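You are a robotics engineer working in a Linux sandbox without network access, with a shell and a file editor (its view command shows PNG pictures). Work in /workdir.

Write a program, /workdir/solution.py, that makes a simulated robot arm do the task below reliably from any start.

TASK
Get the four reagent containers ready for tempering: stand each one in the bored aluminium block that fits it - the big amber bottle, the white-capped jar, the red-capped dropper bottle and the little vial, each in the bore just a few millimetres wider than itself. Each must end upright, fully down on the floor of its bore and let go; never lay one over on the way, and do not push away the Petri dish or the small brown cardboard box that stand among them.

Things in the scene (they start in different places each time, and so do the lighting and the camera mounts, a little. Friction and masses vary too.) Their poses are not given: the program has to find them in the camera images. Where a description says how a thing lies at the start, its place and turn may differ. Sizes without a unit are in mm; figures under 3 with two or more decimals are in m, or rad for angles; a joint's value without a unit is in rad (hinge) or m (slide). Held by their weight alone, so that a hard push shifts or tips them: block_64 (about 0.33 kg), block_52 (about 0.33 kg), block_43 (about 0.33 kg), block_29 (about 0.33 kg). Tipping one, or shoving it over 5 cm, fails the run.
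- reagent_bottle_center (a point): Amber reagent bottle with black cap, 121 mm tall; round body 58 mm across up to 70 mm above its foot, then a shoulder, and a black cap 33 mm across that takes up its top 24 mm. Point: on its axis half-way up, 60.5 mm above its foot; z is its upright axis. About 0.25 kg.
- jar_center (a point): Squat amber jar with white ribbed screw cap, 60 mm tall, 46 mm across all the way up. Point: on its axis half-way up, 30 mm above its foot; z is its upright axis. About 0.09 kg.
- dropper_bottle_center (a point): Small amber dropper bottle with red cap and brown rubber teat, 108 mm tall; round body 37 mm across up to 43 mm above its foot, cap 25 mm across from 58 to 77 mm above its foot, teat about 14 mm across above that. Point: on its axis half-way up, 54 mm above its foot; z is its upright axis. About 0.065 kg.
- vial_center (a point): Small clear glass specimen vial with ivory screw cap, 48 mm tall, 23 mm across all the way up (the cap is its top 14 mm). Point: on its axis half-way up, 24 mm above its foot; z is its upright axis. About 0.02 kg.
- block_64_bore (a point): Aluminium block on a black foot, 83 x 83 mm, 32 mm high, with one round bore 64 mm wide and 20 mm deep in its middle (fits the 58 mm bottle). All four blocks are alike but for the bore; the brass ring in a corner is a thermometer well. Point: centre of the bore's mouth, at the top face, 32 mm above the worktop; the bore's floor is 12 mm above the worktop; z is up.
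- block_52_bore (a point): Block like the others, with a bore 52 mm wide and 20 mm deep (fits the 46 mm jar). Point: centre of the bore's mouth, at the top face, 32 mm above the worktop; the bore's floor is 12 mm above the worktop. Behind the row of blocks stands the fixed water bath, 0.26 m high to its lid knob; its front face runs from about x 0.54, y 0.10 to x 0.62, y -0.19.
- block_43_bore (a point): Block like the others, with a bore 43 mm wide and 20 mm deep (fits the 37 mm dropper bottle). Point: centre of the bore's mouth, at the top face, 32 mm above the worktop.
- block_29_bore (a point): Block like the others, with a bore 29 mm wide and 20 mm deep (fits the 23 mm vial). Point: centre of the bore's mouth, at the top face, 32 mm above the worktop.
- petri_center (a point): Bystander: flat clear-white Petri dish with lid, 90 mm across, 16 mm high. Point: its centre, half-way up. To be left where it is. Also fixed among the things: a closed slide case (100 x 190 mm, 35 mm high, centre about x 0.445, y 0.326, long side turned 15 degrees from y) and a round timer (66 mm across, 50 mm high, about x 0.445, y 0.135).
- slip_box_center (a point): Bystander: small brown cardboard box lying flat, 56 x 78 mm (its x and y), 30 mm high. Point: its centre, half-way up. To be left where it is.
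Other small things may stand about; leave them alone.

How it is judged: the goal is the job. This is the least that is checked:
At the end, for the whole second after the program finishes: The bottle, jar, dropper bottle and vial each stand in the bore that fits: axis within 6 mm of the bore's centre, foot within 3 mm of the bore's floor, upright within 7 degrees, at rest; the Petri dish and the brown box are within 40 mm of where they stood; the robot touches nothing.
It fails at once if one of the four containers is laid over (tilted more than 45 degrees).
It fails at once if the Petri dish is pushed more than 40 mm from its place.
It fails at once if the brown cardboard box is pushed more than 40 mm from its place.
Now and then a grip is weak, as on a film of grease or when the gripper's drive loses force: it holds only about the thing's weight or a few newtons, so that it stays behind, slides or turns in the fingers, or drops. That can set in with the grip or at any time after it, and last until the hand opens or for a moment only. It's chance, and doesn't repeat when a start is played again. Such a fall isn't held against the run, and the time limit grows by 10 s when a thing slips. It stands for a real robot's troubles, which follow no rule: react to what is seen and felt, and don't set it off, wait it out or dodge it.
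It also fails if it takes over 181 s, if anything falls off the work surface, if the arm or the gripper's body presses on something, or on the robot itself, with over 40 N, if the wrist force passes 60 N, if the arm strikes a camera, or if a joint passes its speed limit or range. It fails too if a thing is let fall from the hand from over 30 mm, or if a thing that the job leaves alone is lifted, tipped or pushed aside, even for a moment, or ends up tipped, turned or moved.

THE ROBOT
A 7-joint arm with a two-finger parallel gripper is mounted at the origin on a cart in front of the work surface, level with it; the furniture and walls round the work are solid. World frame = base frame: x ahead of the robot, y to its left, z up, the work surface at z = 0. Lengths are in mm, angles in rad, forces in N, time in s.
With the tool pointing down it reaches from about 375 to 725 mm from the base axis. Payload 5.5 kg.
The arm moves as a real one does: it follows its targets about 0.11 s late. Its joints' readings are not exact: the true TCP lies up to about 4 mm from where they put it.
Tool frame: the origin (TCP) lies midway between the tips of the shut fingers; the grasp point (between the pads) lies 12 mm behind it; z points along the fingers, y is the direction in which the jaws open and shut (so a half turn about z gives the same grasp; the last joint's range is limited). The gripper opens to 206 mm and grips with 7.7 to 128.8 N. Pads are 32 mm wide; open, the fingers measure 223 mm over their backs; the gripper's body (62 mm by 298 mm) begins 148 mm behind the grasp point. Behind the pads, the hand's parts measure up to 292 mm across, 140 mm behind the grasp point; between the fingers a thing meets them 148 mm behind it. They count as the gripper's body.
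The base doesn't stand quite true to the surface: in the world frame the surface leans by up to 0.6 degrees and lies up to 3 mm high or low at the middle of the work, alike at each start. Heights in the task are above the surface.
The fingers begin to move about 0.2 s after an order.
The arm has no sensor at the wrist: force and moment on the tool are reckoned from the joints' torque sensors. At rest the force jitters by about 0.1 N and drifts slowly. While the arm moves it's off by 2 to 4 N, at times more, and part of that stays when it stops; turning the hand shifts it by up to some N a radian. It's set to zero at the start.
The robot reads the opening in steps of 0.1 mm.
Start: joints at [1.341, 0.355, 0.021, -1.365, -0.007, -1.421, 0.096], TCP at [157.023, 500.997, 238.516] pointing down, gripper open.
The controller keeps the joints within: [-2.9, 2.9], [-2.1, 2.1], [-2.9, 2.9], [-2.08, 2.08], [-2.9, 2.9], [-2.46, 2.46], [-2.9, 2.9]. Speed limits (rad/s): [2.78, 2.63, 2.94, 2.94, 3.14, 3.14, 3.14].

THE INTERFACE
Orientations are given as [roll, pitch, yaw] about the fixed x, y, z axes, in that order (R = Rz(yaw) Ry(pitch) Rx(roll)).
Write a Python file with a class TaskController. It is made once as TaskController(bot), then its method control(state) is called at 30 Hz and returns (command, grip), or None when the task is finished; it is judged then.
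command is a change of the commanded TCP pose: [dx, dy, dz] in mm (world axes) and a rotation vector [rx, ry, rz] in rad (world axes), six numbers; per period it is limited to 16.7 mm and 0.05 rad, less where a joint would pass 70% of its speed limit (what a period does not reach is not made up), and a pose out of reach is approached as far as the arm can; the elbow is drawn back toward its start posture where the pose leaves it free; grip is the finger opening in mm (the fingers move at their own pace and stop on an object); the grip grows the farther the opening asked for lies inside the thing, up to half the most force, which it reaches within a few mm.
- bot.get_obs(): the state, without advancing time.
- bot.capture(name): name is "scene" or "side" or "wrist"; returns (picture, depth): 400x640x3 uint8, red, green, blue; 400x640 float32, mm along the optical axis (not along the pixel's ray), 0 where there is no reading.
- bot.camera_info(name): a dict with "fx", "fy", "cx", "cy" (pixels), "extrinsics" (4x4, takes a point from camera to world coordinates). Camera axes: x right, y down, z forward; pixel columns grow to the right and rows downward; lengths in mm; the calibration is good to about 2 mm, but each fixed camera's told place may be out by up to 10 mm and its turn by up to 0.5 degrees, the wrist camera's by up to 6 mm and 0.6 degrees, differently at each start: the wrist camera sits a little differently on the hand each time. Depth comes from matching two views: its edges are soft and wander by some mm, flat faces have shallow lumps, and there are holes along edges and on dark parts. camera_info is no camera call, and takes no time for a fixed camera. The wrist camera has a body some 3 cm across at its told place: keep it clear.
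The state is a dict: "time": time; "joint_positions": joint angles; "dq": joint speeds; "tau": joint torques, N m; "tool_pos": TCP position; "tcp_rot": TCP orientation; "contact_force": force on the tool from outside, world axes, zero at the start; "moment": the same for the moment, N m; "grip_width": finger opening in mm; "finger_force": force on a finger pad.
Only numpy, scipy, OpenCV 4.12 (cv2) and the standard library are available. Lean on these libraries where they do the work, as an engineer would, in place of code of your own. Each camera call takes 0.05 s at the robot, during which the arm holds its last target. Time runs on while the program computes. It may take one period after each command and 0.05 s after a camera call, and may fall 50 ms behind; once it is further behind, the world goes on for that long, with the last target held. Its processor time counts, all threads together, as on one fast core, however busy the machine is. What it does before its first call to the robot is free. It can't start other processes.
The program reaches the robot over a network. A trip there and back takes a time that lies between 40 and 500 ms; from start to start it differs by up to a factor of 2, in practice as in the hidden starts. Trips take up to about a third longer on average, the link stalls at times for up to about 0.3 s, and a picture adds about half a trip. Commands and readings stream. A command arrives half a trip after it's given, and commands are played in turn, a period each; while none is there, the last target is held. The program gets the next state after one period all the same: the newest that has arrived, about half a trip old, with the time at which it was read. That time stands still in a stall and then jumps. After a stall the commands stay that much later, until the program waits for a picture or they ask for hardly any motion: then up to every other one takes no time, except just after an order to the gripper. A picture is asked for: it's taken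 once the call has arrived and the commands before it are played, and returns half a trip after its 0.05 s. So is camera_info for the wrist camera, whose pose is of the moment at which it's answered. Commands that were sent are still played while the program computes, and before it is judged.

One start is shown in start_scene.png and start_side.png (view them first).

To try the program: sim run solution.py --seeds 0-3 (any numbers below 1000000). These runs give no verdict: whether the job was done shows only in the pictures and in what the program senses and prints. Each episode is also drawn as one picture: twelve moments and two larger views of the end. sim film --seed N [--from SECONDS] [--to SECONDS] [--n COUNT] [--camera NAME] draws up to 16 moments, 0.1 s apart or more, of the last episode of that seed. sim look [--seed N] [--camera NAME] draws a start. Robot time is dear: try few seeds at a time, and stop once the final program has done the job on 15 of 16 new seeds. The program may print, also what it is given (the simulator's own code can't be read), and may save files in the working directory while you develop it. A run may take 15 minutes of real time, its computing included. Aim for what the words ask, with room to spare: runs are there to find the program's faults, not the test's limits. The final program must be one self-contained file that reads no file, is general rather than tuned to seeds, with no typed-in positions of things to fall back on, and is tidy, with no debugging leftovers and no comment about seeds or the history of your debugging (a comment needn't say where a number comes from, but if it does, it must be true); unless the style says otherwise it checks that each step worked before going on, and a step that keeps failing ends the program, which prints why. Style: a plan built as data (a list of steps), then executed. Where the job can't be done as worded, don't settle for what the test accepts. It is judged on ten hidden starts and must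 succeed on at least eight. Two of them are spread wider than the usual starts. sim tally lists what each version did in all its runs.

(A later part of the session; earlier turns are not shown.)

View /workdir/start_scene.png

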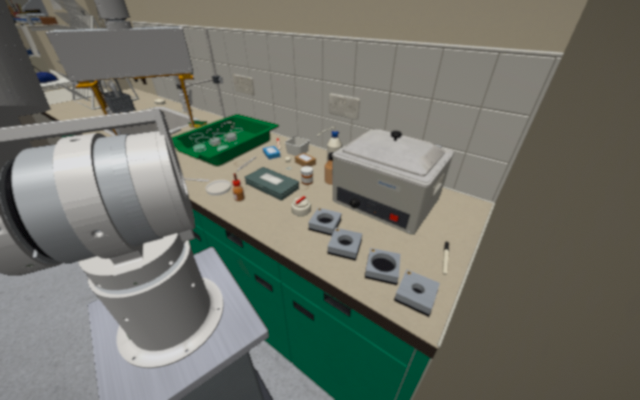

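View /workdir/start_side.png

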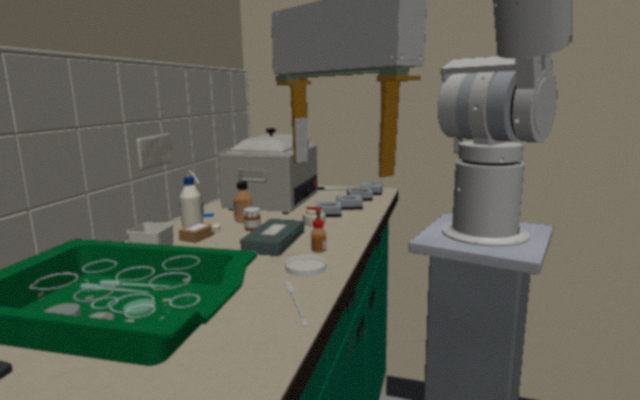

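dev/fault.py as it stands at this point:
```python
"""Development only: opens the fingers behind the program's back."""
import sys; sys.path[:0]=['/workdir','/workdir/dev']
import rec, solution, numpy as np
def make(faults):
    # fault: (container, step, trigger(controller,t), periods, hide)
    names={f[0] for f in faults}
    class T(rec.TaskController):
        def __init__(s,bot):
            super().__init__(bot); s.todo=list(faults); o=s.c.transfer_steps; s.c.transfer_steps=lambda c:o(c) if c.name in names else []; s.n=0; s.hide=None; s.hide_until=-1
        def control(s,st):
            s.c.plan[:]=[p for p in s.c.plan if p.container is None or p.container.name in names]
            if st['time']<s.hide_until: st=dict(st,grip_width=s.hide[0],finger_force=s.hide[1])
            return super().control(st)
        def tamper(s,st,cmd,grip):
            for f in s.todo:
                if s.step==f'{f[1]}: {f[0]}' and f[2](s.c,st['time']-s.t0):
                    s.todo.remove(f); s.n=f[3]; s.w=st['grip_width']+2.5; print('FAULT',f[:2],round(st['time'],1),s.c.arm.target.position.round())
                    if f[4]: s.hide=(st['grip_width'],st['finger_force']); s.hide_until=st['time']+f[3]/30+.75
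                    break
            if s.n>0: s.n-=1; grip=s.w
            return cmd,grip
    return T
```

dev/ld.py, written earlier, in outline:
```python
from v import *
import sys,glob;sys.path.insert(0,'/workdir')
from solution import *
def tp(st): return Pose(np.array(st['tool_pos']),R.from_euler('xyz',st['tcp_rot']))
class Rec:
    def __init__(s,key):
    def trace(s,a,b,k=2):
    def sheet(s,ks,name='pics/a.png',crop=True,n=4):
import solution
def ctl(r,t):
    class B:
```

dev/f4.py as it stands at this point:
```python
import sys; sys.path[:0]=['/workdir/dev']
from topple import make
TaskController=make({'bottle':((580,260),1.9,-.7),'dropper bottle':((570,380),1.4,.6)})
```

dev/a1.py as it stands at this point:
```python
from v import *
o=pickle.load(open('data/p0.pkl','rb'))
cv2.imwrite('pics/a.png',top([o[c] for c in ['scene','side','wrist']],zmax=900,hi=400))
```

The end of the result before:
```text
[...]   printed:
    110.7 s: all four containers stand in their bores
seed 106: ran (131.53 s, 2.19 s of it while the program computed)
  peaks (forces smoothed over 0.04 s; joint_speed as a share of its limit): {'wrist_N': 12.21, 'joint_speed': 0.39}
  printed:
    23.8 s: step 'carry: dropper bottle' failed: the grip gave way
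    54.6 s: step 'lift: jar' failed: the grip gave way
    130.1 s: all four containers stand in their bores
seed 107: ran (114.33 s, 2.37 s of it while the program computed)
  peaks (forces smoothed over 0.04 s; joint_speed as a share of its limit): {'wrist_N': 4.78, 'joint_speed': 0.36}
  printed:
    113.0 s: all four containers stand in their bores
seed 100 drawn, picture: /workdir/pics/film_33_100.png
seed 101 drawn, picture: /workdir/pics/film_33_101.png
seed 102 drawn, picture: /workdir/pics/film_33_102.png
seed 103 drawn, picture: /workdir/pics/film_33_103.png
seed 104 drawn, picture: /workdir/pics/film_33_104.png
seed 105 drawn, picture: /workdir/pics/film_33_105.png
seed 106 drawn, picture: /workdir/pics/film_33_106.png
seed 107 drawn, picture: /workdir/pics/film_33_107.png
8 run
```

```bash
cd /workdir; grep -nE "^(def|class) " solution.py | awk -F'[ (:]' '{print $1,$3}' | tr '\n' ' '; cat > dev/f6.py <<'E'
import sys; sys.path[:0]=['/workdir/dev']
from fault import make
TaskController=make([('jar','none',None,0,0),('bottle','none',None,0,0)])
E
sim run dev/f6.py --seeds 103; cat > dev/ends.py <<'E'
import cv2,sys,numpy as np
ims=[cv2.imread(f) for f in sys.argv[1:]]
T=[]
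for f,i in zip(sys.argv[1:],ims):
    a=np.hstack([cv2.resize(i[500:660,1000:1200],(480,384),interpolation=cv2.INTER_CUBIC),cv2.resize(i[810:1000,740:1010],(480,384),interpolation=cv2.INTER_CUBIC)]);cv2.putText(a,f[-7:-4],(3,20),0,.7,(0,0,255),2);T.append(a)
cv2.imwrite('pics/a.png',np.vstack([np.hstack(T[i:i+2]) for i in range(0,len(T),2)]))
E
python3 dev/ends.py pics/film_33_10*.png
```

View /workdir/pics/a.png

```text
40 StepFailed 44 TryAgain 49 Container 90 Pose 106 Placement 132 attitude 137 wrap 141 unit 145 heading 149 ring 154 thin 161 Picture 168 WristCamera 226 View 304 surface_distance 323 agreement 329 fit_container 359 best_fit 368 has_colour 377 find_standing 404 find_loose 421 find_posture 440 find_lying_glass 457 find_bores 484 HeightMap 544 hand_shape 564 container_shape 572 reachable 589 Arm 742 Step 753 Option 763 TaskController seed 103: ran (66.22 s, 1.37 s of it while the program computed)
  peaks (forces smoothed over 0.04 s; joint_speed as a share of its limit): {'wrist_N': 11.38, 'joint_speed': 0.36}
  printed:
    REC /workdir/data/r221904_2606.pkl
    64.9 s: all four containers stand in their bores
seed 103 drawn, picture: /workdir/pics/film_34_103.png
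1 run
```

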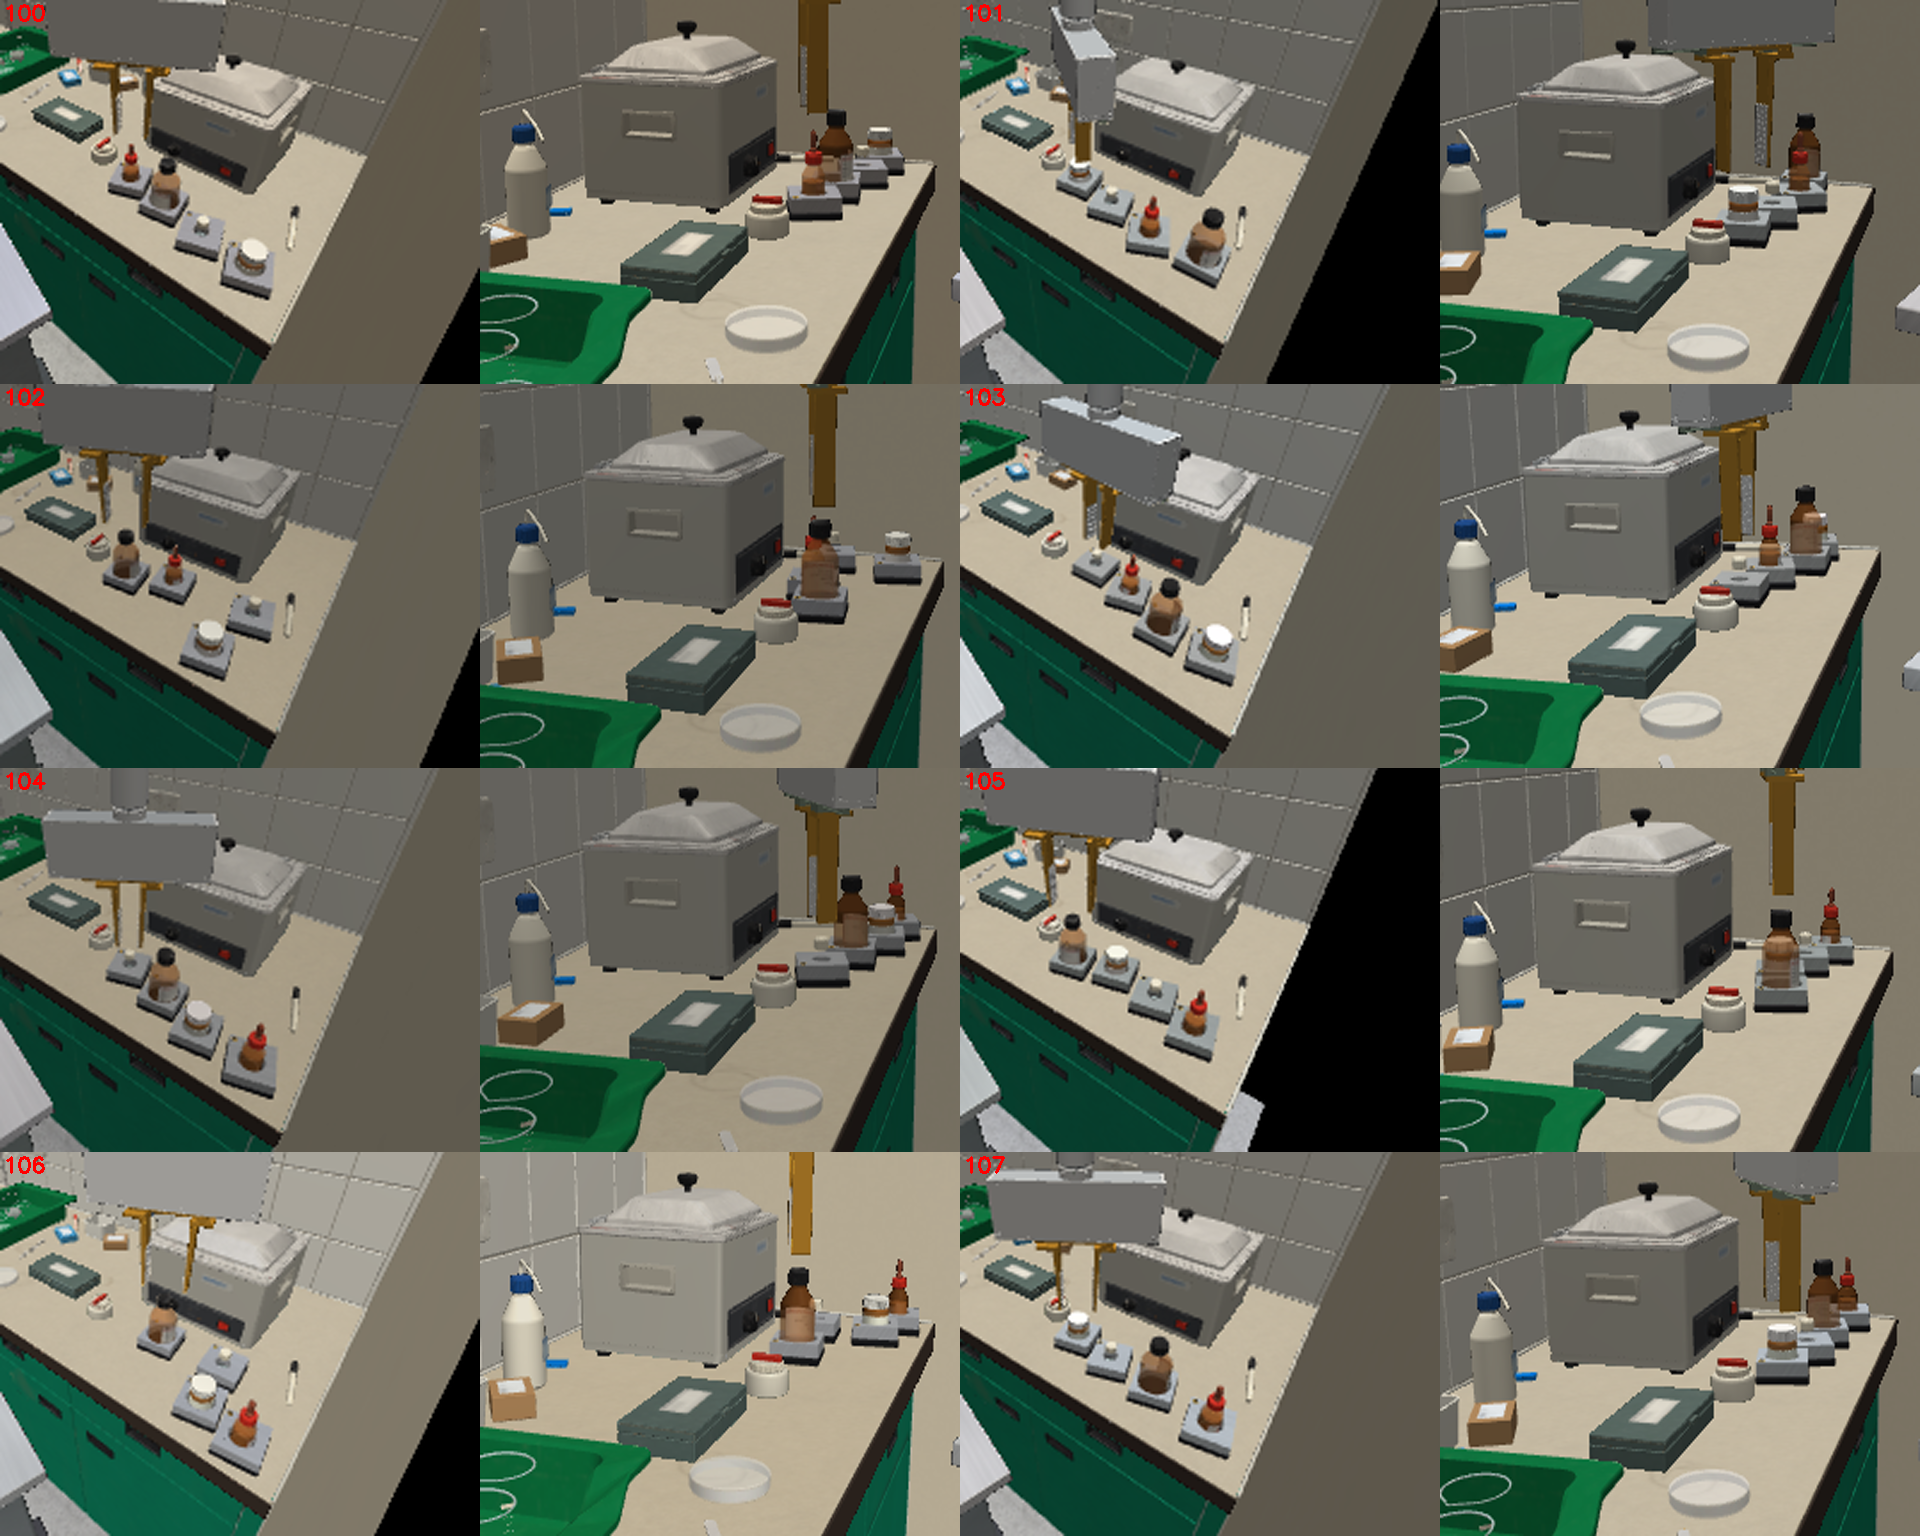

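```bash
cd /workdir; cat > dev/t16.py <<'E'
from ld import *
r=Rec('2606');t={s[0]:s[1] for s in r.steps};r.trace(t['lower: jar'],t['release: jar']+.6,4);r.trace(t['lower: bottle'],t['release: bottle']+.6,4)
for key in('2606','2297','1767','1670'):
  r=Rec(key);c=ctl(r,15)
  for p,(t,st) in list(zip(r.pics,r.pst))[5:]:
    a,n=st[0].split(': ');k=by[n];c.places={by[m]:Placement(*v) for m,v in st[2].items()};v=View(r.cam,p)
    if a in('approach','release'):
        pl=c.places[k] if a=='approach' else Placement(st[3][n]-20*UP,UP)
        f=fit_container(v,k,c.cloud_near(v,k,pl.at(k.height/2),k.height/2+25),pl,(),(12,6,3.5))
        d=np.linalg.norm(v.points[...,:2]-pl.foot[:2],axis=2);top=v.height[(d>k.bore/2+3)&(d<39)&v.solid&(abs(v.height-32)<4)]
        if f:print(key,a,n,round(v.gap_under(k,f),2),np.median(top).round(2) if a=='release' else '')
E
python3 dev/t16.py
```

```text
33.33 [ 488.5 -302.6   51.3] [0.1 0.4 0.3] [-0.3  1.4 -0.7] g 38.0 46.0 64.4 lower: jar
33.69 [ 488.5 -302.6   51.3] [0.1 0.4 0.3] [-0.3  1.3 -0.5] g 45.7 46.0 64.4 lower: jar
33.82 [ 488.5 -302.6   51.2] [0.1 0.4 0.4] [-0.2  1.4 -0.4] g 45.7 46.0 64.4 lower: jar
33.96 [ 488.5 -302.6   50.5] [0.1 0.4 1.2] [-0.3  1.4 -0.5] g 45.7 46.0 64.4 lower: jar
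34.09 [ 488.5 -302.6   48.7] [0.1 0.4 2.9] [-0.4  1.5 -0.5] g 45.7 46.3 29.8 lower: jar
34.23 [ 488.5 -302.6   46. ] [0.3 0.3 5.1] [-0.4  1.2 -0.2] g 45.7 46.3 29.0 lower: jar
34.36 [ 488.5 -302.6   42.8] [0.3 0.3 6.4] [ 0.   1.4 -0.1] g 45.7 46.3 29.0 lower: jar
34.49 [ 488.5 -302.6   39.6] [0.2 0.4 6.5] [-0.1  0.8  0.3] g 45.7 46.3 29.0 lower: jar
34.62 [ 488.5 -302.6   36.9] [0.  0.5 5.8] [-0.1  1.5  1.2] g 45.7 46.3 29.0 lower: jar
34.75 [ 488.5 -302.6   35.1] [0.1 0.5 4.6] [-0.3  1.1  0.5] g 45.7 46.3 29.0 lower: jar
34.89 [ 488.5 -302.6   34.4] [0.1 0.5 2.5] [-0.1  0.5  0.2] g 45.7 46.3 29.0 lower: jar
35.02 [ 488.5 -302.6   34.3] [0.1 0.5 1.1] [0.  0.7 0.2] g 45.7 46.3 29.0 lower: jar
35.16 [ 488.5 -302.6   34.3] [0.2 0.4 0.4] [0.  0.8 0. ] g 45.7 46.3 29.0 lower: jar
35.29 [ 488.5 -302.6   34.3] [0.3 0.4 0.4] [-0.1  0.9  0.1] g 45.7 46.3 29.0 lower: jar
35.42 [ 488.5 -302.6   34.3] [0.3 0.4 0.4] [-0.1  0.9  0.1] g 62.0 46.3 29.0 release: jar
35.56 [ 488.5 -302.6   34.3] [0.3 0.4 0.4] [-0.   0.8  0.1] g 62.0 46.3 29.0 release: jar
35.69 [ 488.5 -302.6   34.3] [0.3 0.4 0.4] [-0.2  0.8  0.9] g 62.0 50.5 0.0 release: jar
35.83 [ 488.5 -302.6   34.3] [0.3 0.4 0.4] [-0.1  0.8  0.8] g 62.0 61.3 0.0 release: jar
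60.07 [ 462.4 -204.3   59.7] [0.1 0.4 0.4] [-0.5 -1.9 -2.2] g 26.0 57.9 64.4 lower: bottle
60.49 [ 462.4 -204.3   59.7] [0.1 0.4 0.3] [-0.3 -2.  -2.2] g 57.6 57.9 64.4 lower: bottle
60.62 [ 462.4 -204.3   59.6] [0.1 0.4 0.4] [-0.3 -1.9 -2.1] g 57.6 57.9 64.4 lower: bottle
60.76 [ 462.4 -204.3   58.9] [0.1 0.4 1.2] [-0.4 -2.  -2.1] g 57.6 57.9 64.4 lower: bottle
60.89 [ 462.4 -204.3   57.1] [-0.   0.5  2.8] [-0.4 -2.  -2.3] g 57.6 57.9 64.4 lower: bottle
61.02 [ 462.4 -204.3   54.3] [0.4 0.6 5.1] [-0.3 -1.7 -2.1] g 57.6 58.3 30.5 lower: bottle
61.16 [ 462.4 -204.3   51.1] [0.5 0.3 6.6] [-0.1 -1.8 -1.8] g 57.6 58.3 30.4 lower: bottle
61.28 [ 462.4 -204.3   47.9] [0.2 0.2 6.9] [ 0.3 -1.2 -2.1] g 57.6 58.3 30.4 lower: bottle
61.42 [ 462.4 -204.3   45.1] [-0.2  0.   6. ] [ 0.1 -0.8 -1.6] g 57.6 58.3 30.4 lower: bottle
61.56 [ 462.4 -204.3   43.3] [-0.1 -0.   4.6] [-0.1 -0.6 -2.2] g 57.6 58.3 30.4 lower: bottle
61.69 [ 462.4 -204.3   42.6] [-0.1  0.1  2.7] [ 0.3 -0.5 -1.7] g 57.6 58.3 30.4 lower: bottle
61.83 [ 462.4 -204.3   42.4] [-0.1 -0.1  1.1] [ 0.1 -0.3 -1.1] g 57.6 58.3 30.4 lower: bottle
61.96 [ 462.4 -204.3   42.4] [-0.  -0.2  0.6] [-0.1 -0.3 -1. ] g 57.6 58.3 30.4 lower: bottle
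62.09 [ 462.4 -204.3   42.4] [ 0.1 -0.2  0.6] [-0.1 -0.5 -0.9] g 57.6 58.3 30.4 lower: bottle
62.23 [ 462.4 -204.3   42.4] [ 0.1 -0.2  0.6] [-0.1 -0.4 -0.9] g 74.0 58.3 30.4 release: bottle
62.36 [ 462.4 -204.3   42.4] [ 0.1 -0.2  0.6] [-0.1 -0.7 -0.9] g 74.0 58.3 30.4 release: bottle
62.49 [ 462.4 -204.3   42.4] [0.2 0.1 0.5] [ 0.2 -0.4  1.1] g 74.0 62.5 0.0 release: bottle
62.62 [ 462.4 -204.3   42.5] [0.2 0.2 0.5] [ 0.1 -0.5  0.8] g 74.0 73.3 0.0 release: bottle
2606 approach jar -0.54 
2606 release jar 11.66 31.81
2606 approach bottle -0.81 
2606 release bottle 11.17 31.68
2297 approach jar 0.22 
2297 release jar 12.29 31.99
2297 approach bottle -0.36 
2297 release bottle 12.1 31.8
2297 approach dropper bottle -0.04 
2297 approach dropper bottle -0.13 
2297 approach dropper bottle -0.14 
2297 release dropper bottle 11.94 32.02
1767 approach jar 0.0 
1767 approach jar 0.05 
1767 release jar 12.06 32.01
1767 approach bottle -0.02 
1767 approach bottle -0.2 
1767 release bottle 11.96 31.92
1767 approach dropper bottle -0.22 
1767 approach dropper bottle -0.22 
1767 release dropper bottle 11.77 32.04
1670 approach jar -0.4 
1670 release jar 12.04 31.98
1670 approach dropper bottle -0.34 
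1670 release dropper bottle 11.8 31.9
1670 approach bottle -0.33 
1670 release bottle 11.46 31.51
1670 approach vial 0.04 
1670 release vial 12.01 32.0
```

```bash
cd /workdir; sim run solution.py --seeds 108-115 | tee dev/out.txt | grep -v drawn; python3 dev/ends.py $(grep -o '/workdir/pics/film_[0-9_]*.png' dev/out.txt)
```

View /workdir/pics/a.png

```text
seed 108: ran (123.59 s, 1.89 s of it while the program computed)
  peaks (forces smoothed over 0.04 s; joint_speed as a share of its limit): {'wrist_N': 5.61, 'joint_speed': 0.36}
  printed:
    43.1 s: step 'lift: vial' failed: the grip gave way
    52.9 s: step 'grasp: vial' failed: the grip is weak
    122.2 s: all four containers stand in their bores
seed 109: ran (112.11 s, 1.83 s of it while the program computed)
  peaks (forces smoothed over 0.04 s; joint_speed as a share of its limit): {'wrist_N': 3.54, 'joint_speed': 0.36}
  printed:
    110.7 s: all four containers stand in their bores
seed 110: ran (113.27 s, 2.14 s of it while the program computed)
  peaks (forces smoothed over 0.04 s; joint_speed as a share of its limit): {'wrist_N': 5.14, 'joint_speed': 0.41}
  printed:
    111.9 s: all four containers stand in their bores
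seed 111: ran (117.57 s, 2.17 s of it while the program computed)
  peaks (forces smoothed over 0.04 s; joint_speed as a share of its limit): {'wrist_N': 9.78, 'joint_speed': 0.36}
  printed:
    116.2 s: all four containers stand in their bores
seed 112: ran (112.52 s, 1.89 s of it while the program computed)
  peaks (forces smoothed over 0.04 s; joint_speed as a share of its limit): {'wrist_N': 17.93, 'joint_speed': 0.36}
  printed:
    111.1 s: all four containers stand in their bores
seed 113: ran (120.71 s, 2.38 s of it while the program computed)
  peaks (forces smoothed over 0.04 s; joint_speed as a share of its limit): {'wrist_N': 4.97, 'joint_speed': 0.38}
  printed:
    19.0 s: step 'carry: jar' failed: the grip gave way
    100.2 s: step 'grasp: vial' failed: the grip is weak
    119.3 s: all four containers stand in their bores
seed 114: ran (127.32 s, 2.36 s of it while the program computed)
  peaks (forces smoothed over 0.04 s; joint_speed as a share of its limit): {'wrist_N': 8.09, 'joint_speed': 0.36}
  printed:
    97.4 s: step 'lift: dropper bottle' failed: the grip gave way
    126.0 s: all four containers stand in their bores
seed 115: ran (134.14 s, 2.19 s of it while the program computed)
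  peaks (forces smoothed over 0.04 s; joint_speed as a share of its limit): {'wrist_N': 8.37, 'joint_speed': 0.38}
  printed:
    79.6 s: step 'carry: dropper bottle' failed: the grip gave way
    105.9 s: step 'lift: jar' failed: the grip gave way
    132.8 s: all four containers stand in their bores
8 run
```

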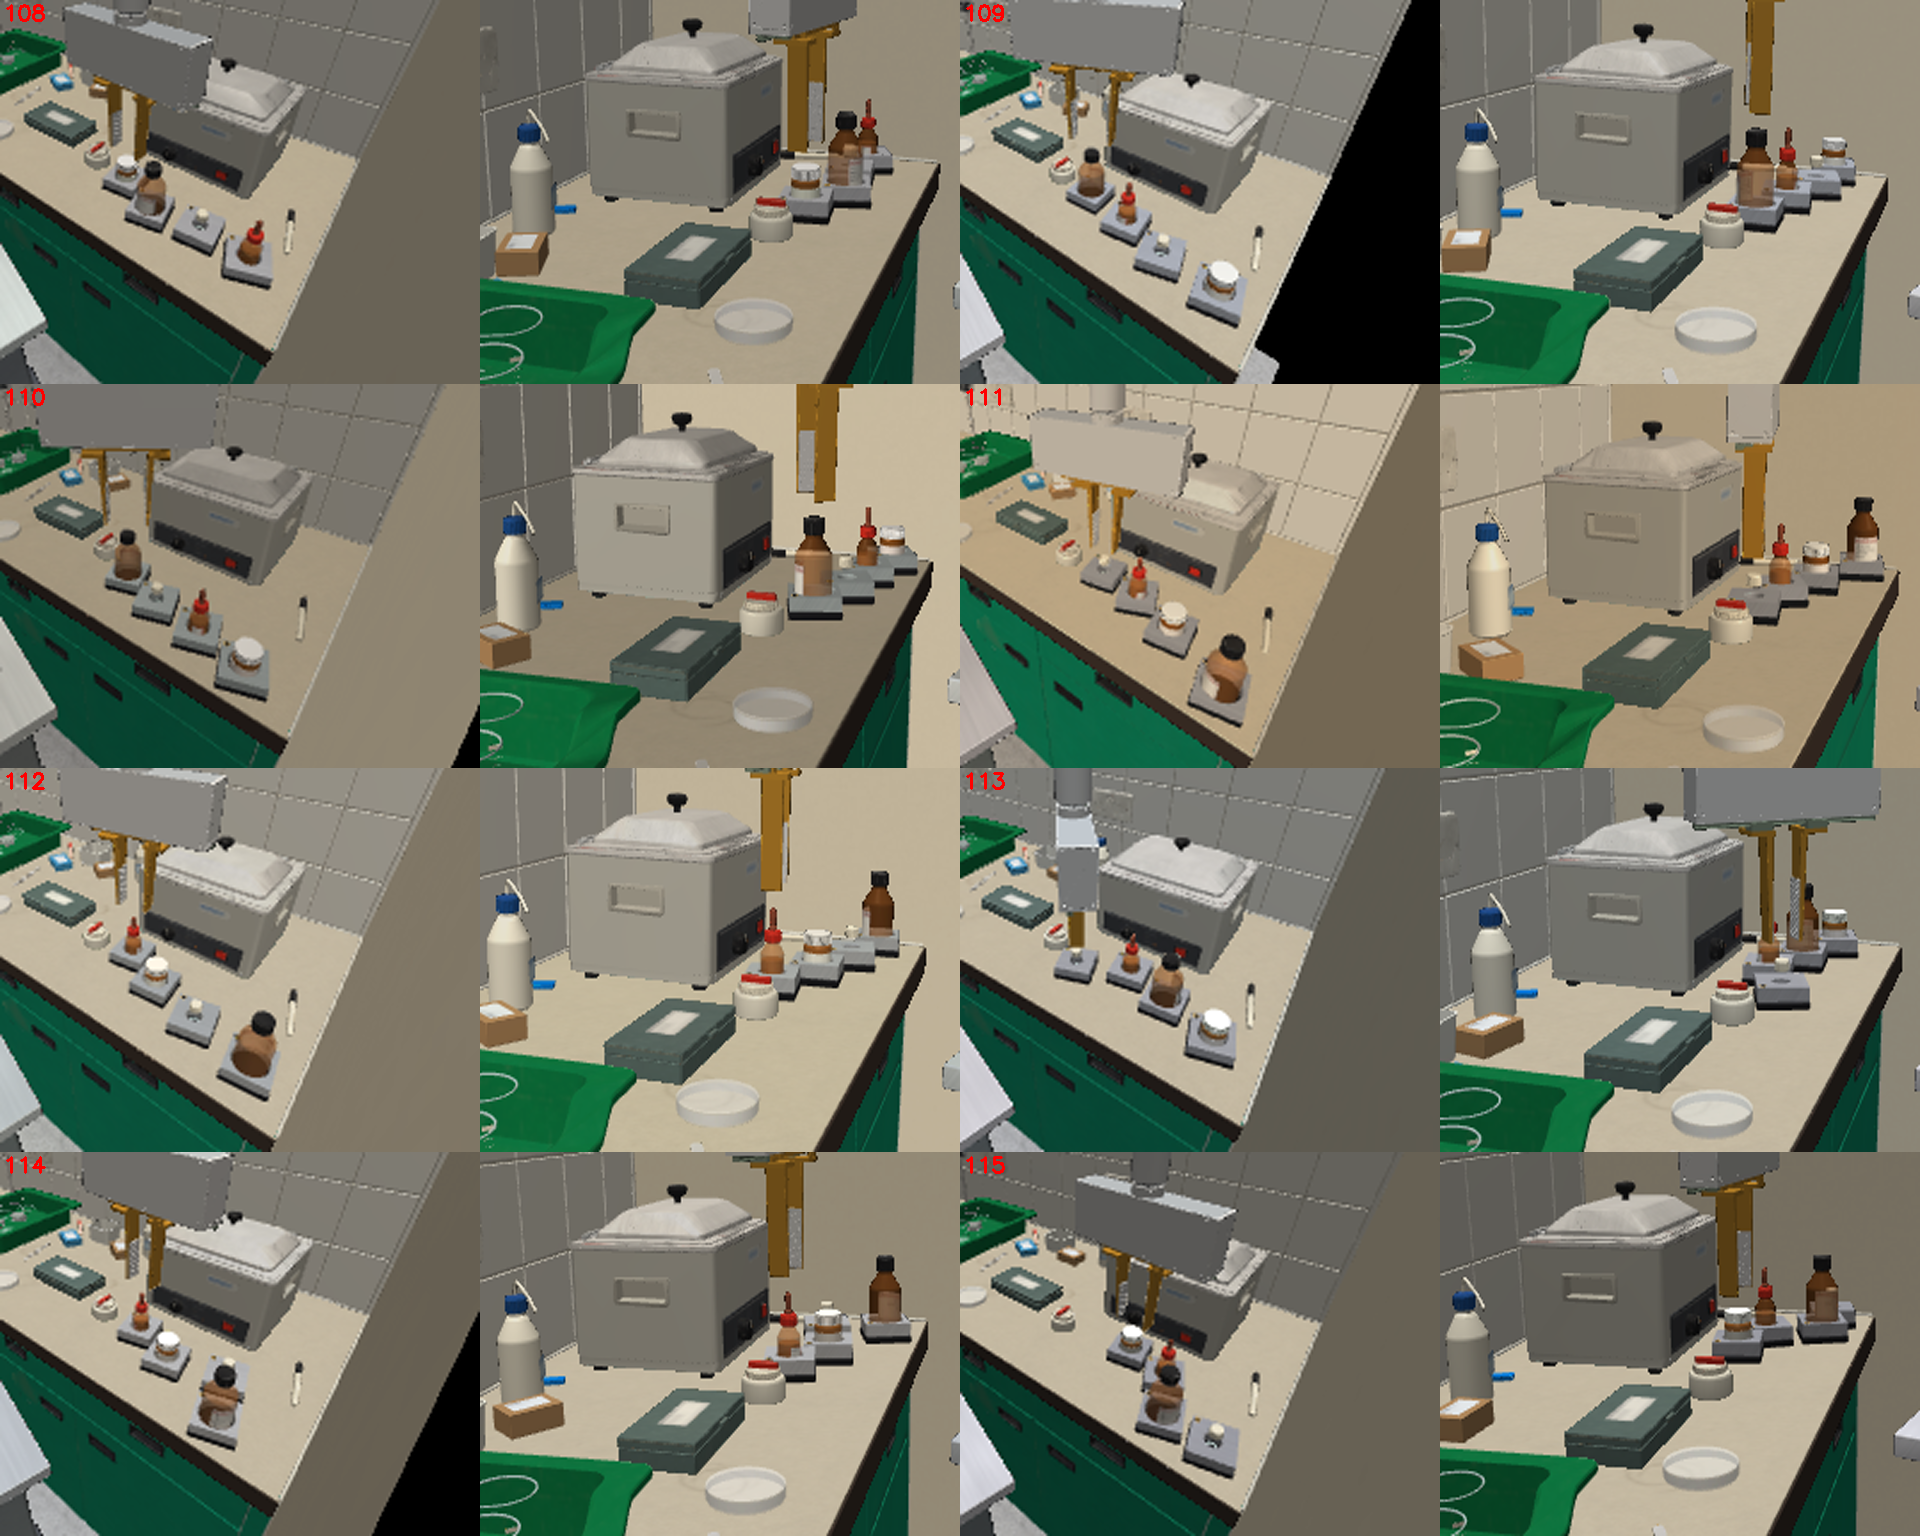

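```bash
cd /workdir; sim film --seed 115 --from 78 --to 93 --n 8 --camera wrist; sim film --seed 106 --from 22.5 --to 36 --n 8 --camera wrist; sim tally | tail -25; grep -nEi "print|seed|open\(|debug" solution.py; ls pics | grep part
```

```text
picture: /workdir/pics/part_1_115.png
picture: /workdir/pics/part_2_106.png
versions 1-5: 13 runs
version 6, dev/rec.py: 2 runs, on seeds 5,7; peak wrist force 29 N, highest fall 0 mm, largest shift of a thing to be left alone 0 mm
version 7, dev/f2.py: 2 runs, on seeds 3; peak wrist force 10 N, highest fall 52 mm, largest shift of a thing to be left alone 0 mm
version 8, dev/f1.py: 1 runs, on seeds 2; peak wrist force 8 N, highest fall 46 mm, largest shift of a thing to be left alone 0 mm
version 9, dev/f1.py: 1 runs, on seeds 2; peak wrist force 9 N, highest fall 50 mm, largest shift of a thing to be left alone 0 mm
version 10, dev/f3.py: 1 runs, on seeds 2; peak wrist force 9 N, highest fall 7 mm, largest shift of a thing to be left alone 0 mm
version 11, dev/f4.py: 1 runs, on seeds 3; peak wrist force 4 N, highest fall 2 mm, largest shift of a thing to be left alone 0 mm
version 12, dev/f4.py: 1 runs, on seeds 4; peak wrist force 3 N, highest fall 6 mm, largest shift of a thing to be left alone 0 mm
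version 13, dev/f3.py: 1 runs, on seeds 2; peak wrist force 9 N, highest fall 0 mm, largest shift of a thing to be left alone 0 mm
version 14, dev/f3.py: 1 runs, on seeds 3; peak wrist force 16 N, highest fall 3 mm, largest shift of a thing to be left alone 0 mm
version 15, dev/f5.py: 1 runs, on seeds 8; peak wrist force 40 N, highest fall 21 mm, largest shift of a thing to be left alone 0 mm
version 16, solution.py as it stands: 16 runs, on seeds 100-115; peak wrist force 28 N, highest fall 0 mm, largest shift of a thing to be left alone 0 mm
version 17, dev/f6.py: 1 runs, on seeds 103; peak wrist force 11 N, highest fall 0 mm, largest shift of a thing to be left alone 0 mm
521:    def footprint(self, centre, radius):
527:        area = self.footprint(placement.foot, container.radius + 12)
534:            top[self.footprint(placement.foot, container.radius)] = placement.foot[2] + container.height
806:                print(f"{self.arm.state['time']:.1f} s: step '{step.label}' failed: {reason}")
808:                    print(f"Giving up: step '{step.label}' keeps failing.")
816:        print(f"{self.arm.state['time']:.1f} s: all four containers stand in their bores")
part_0_3.png
part_1_115.png
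part_2_106.png
```

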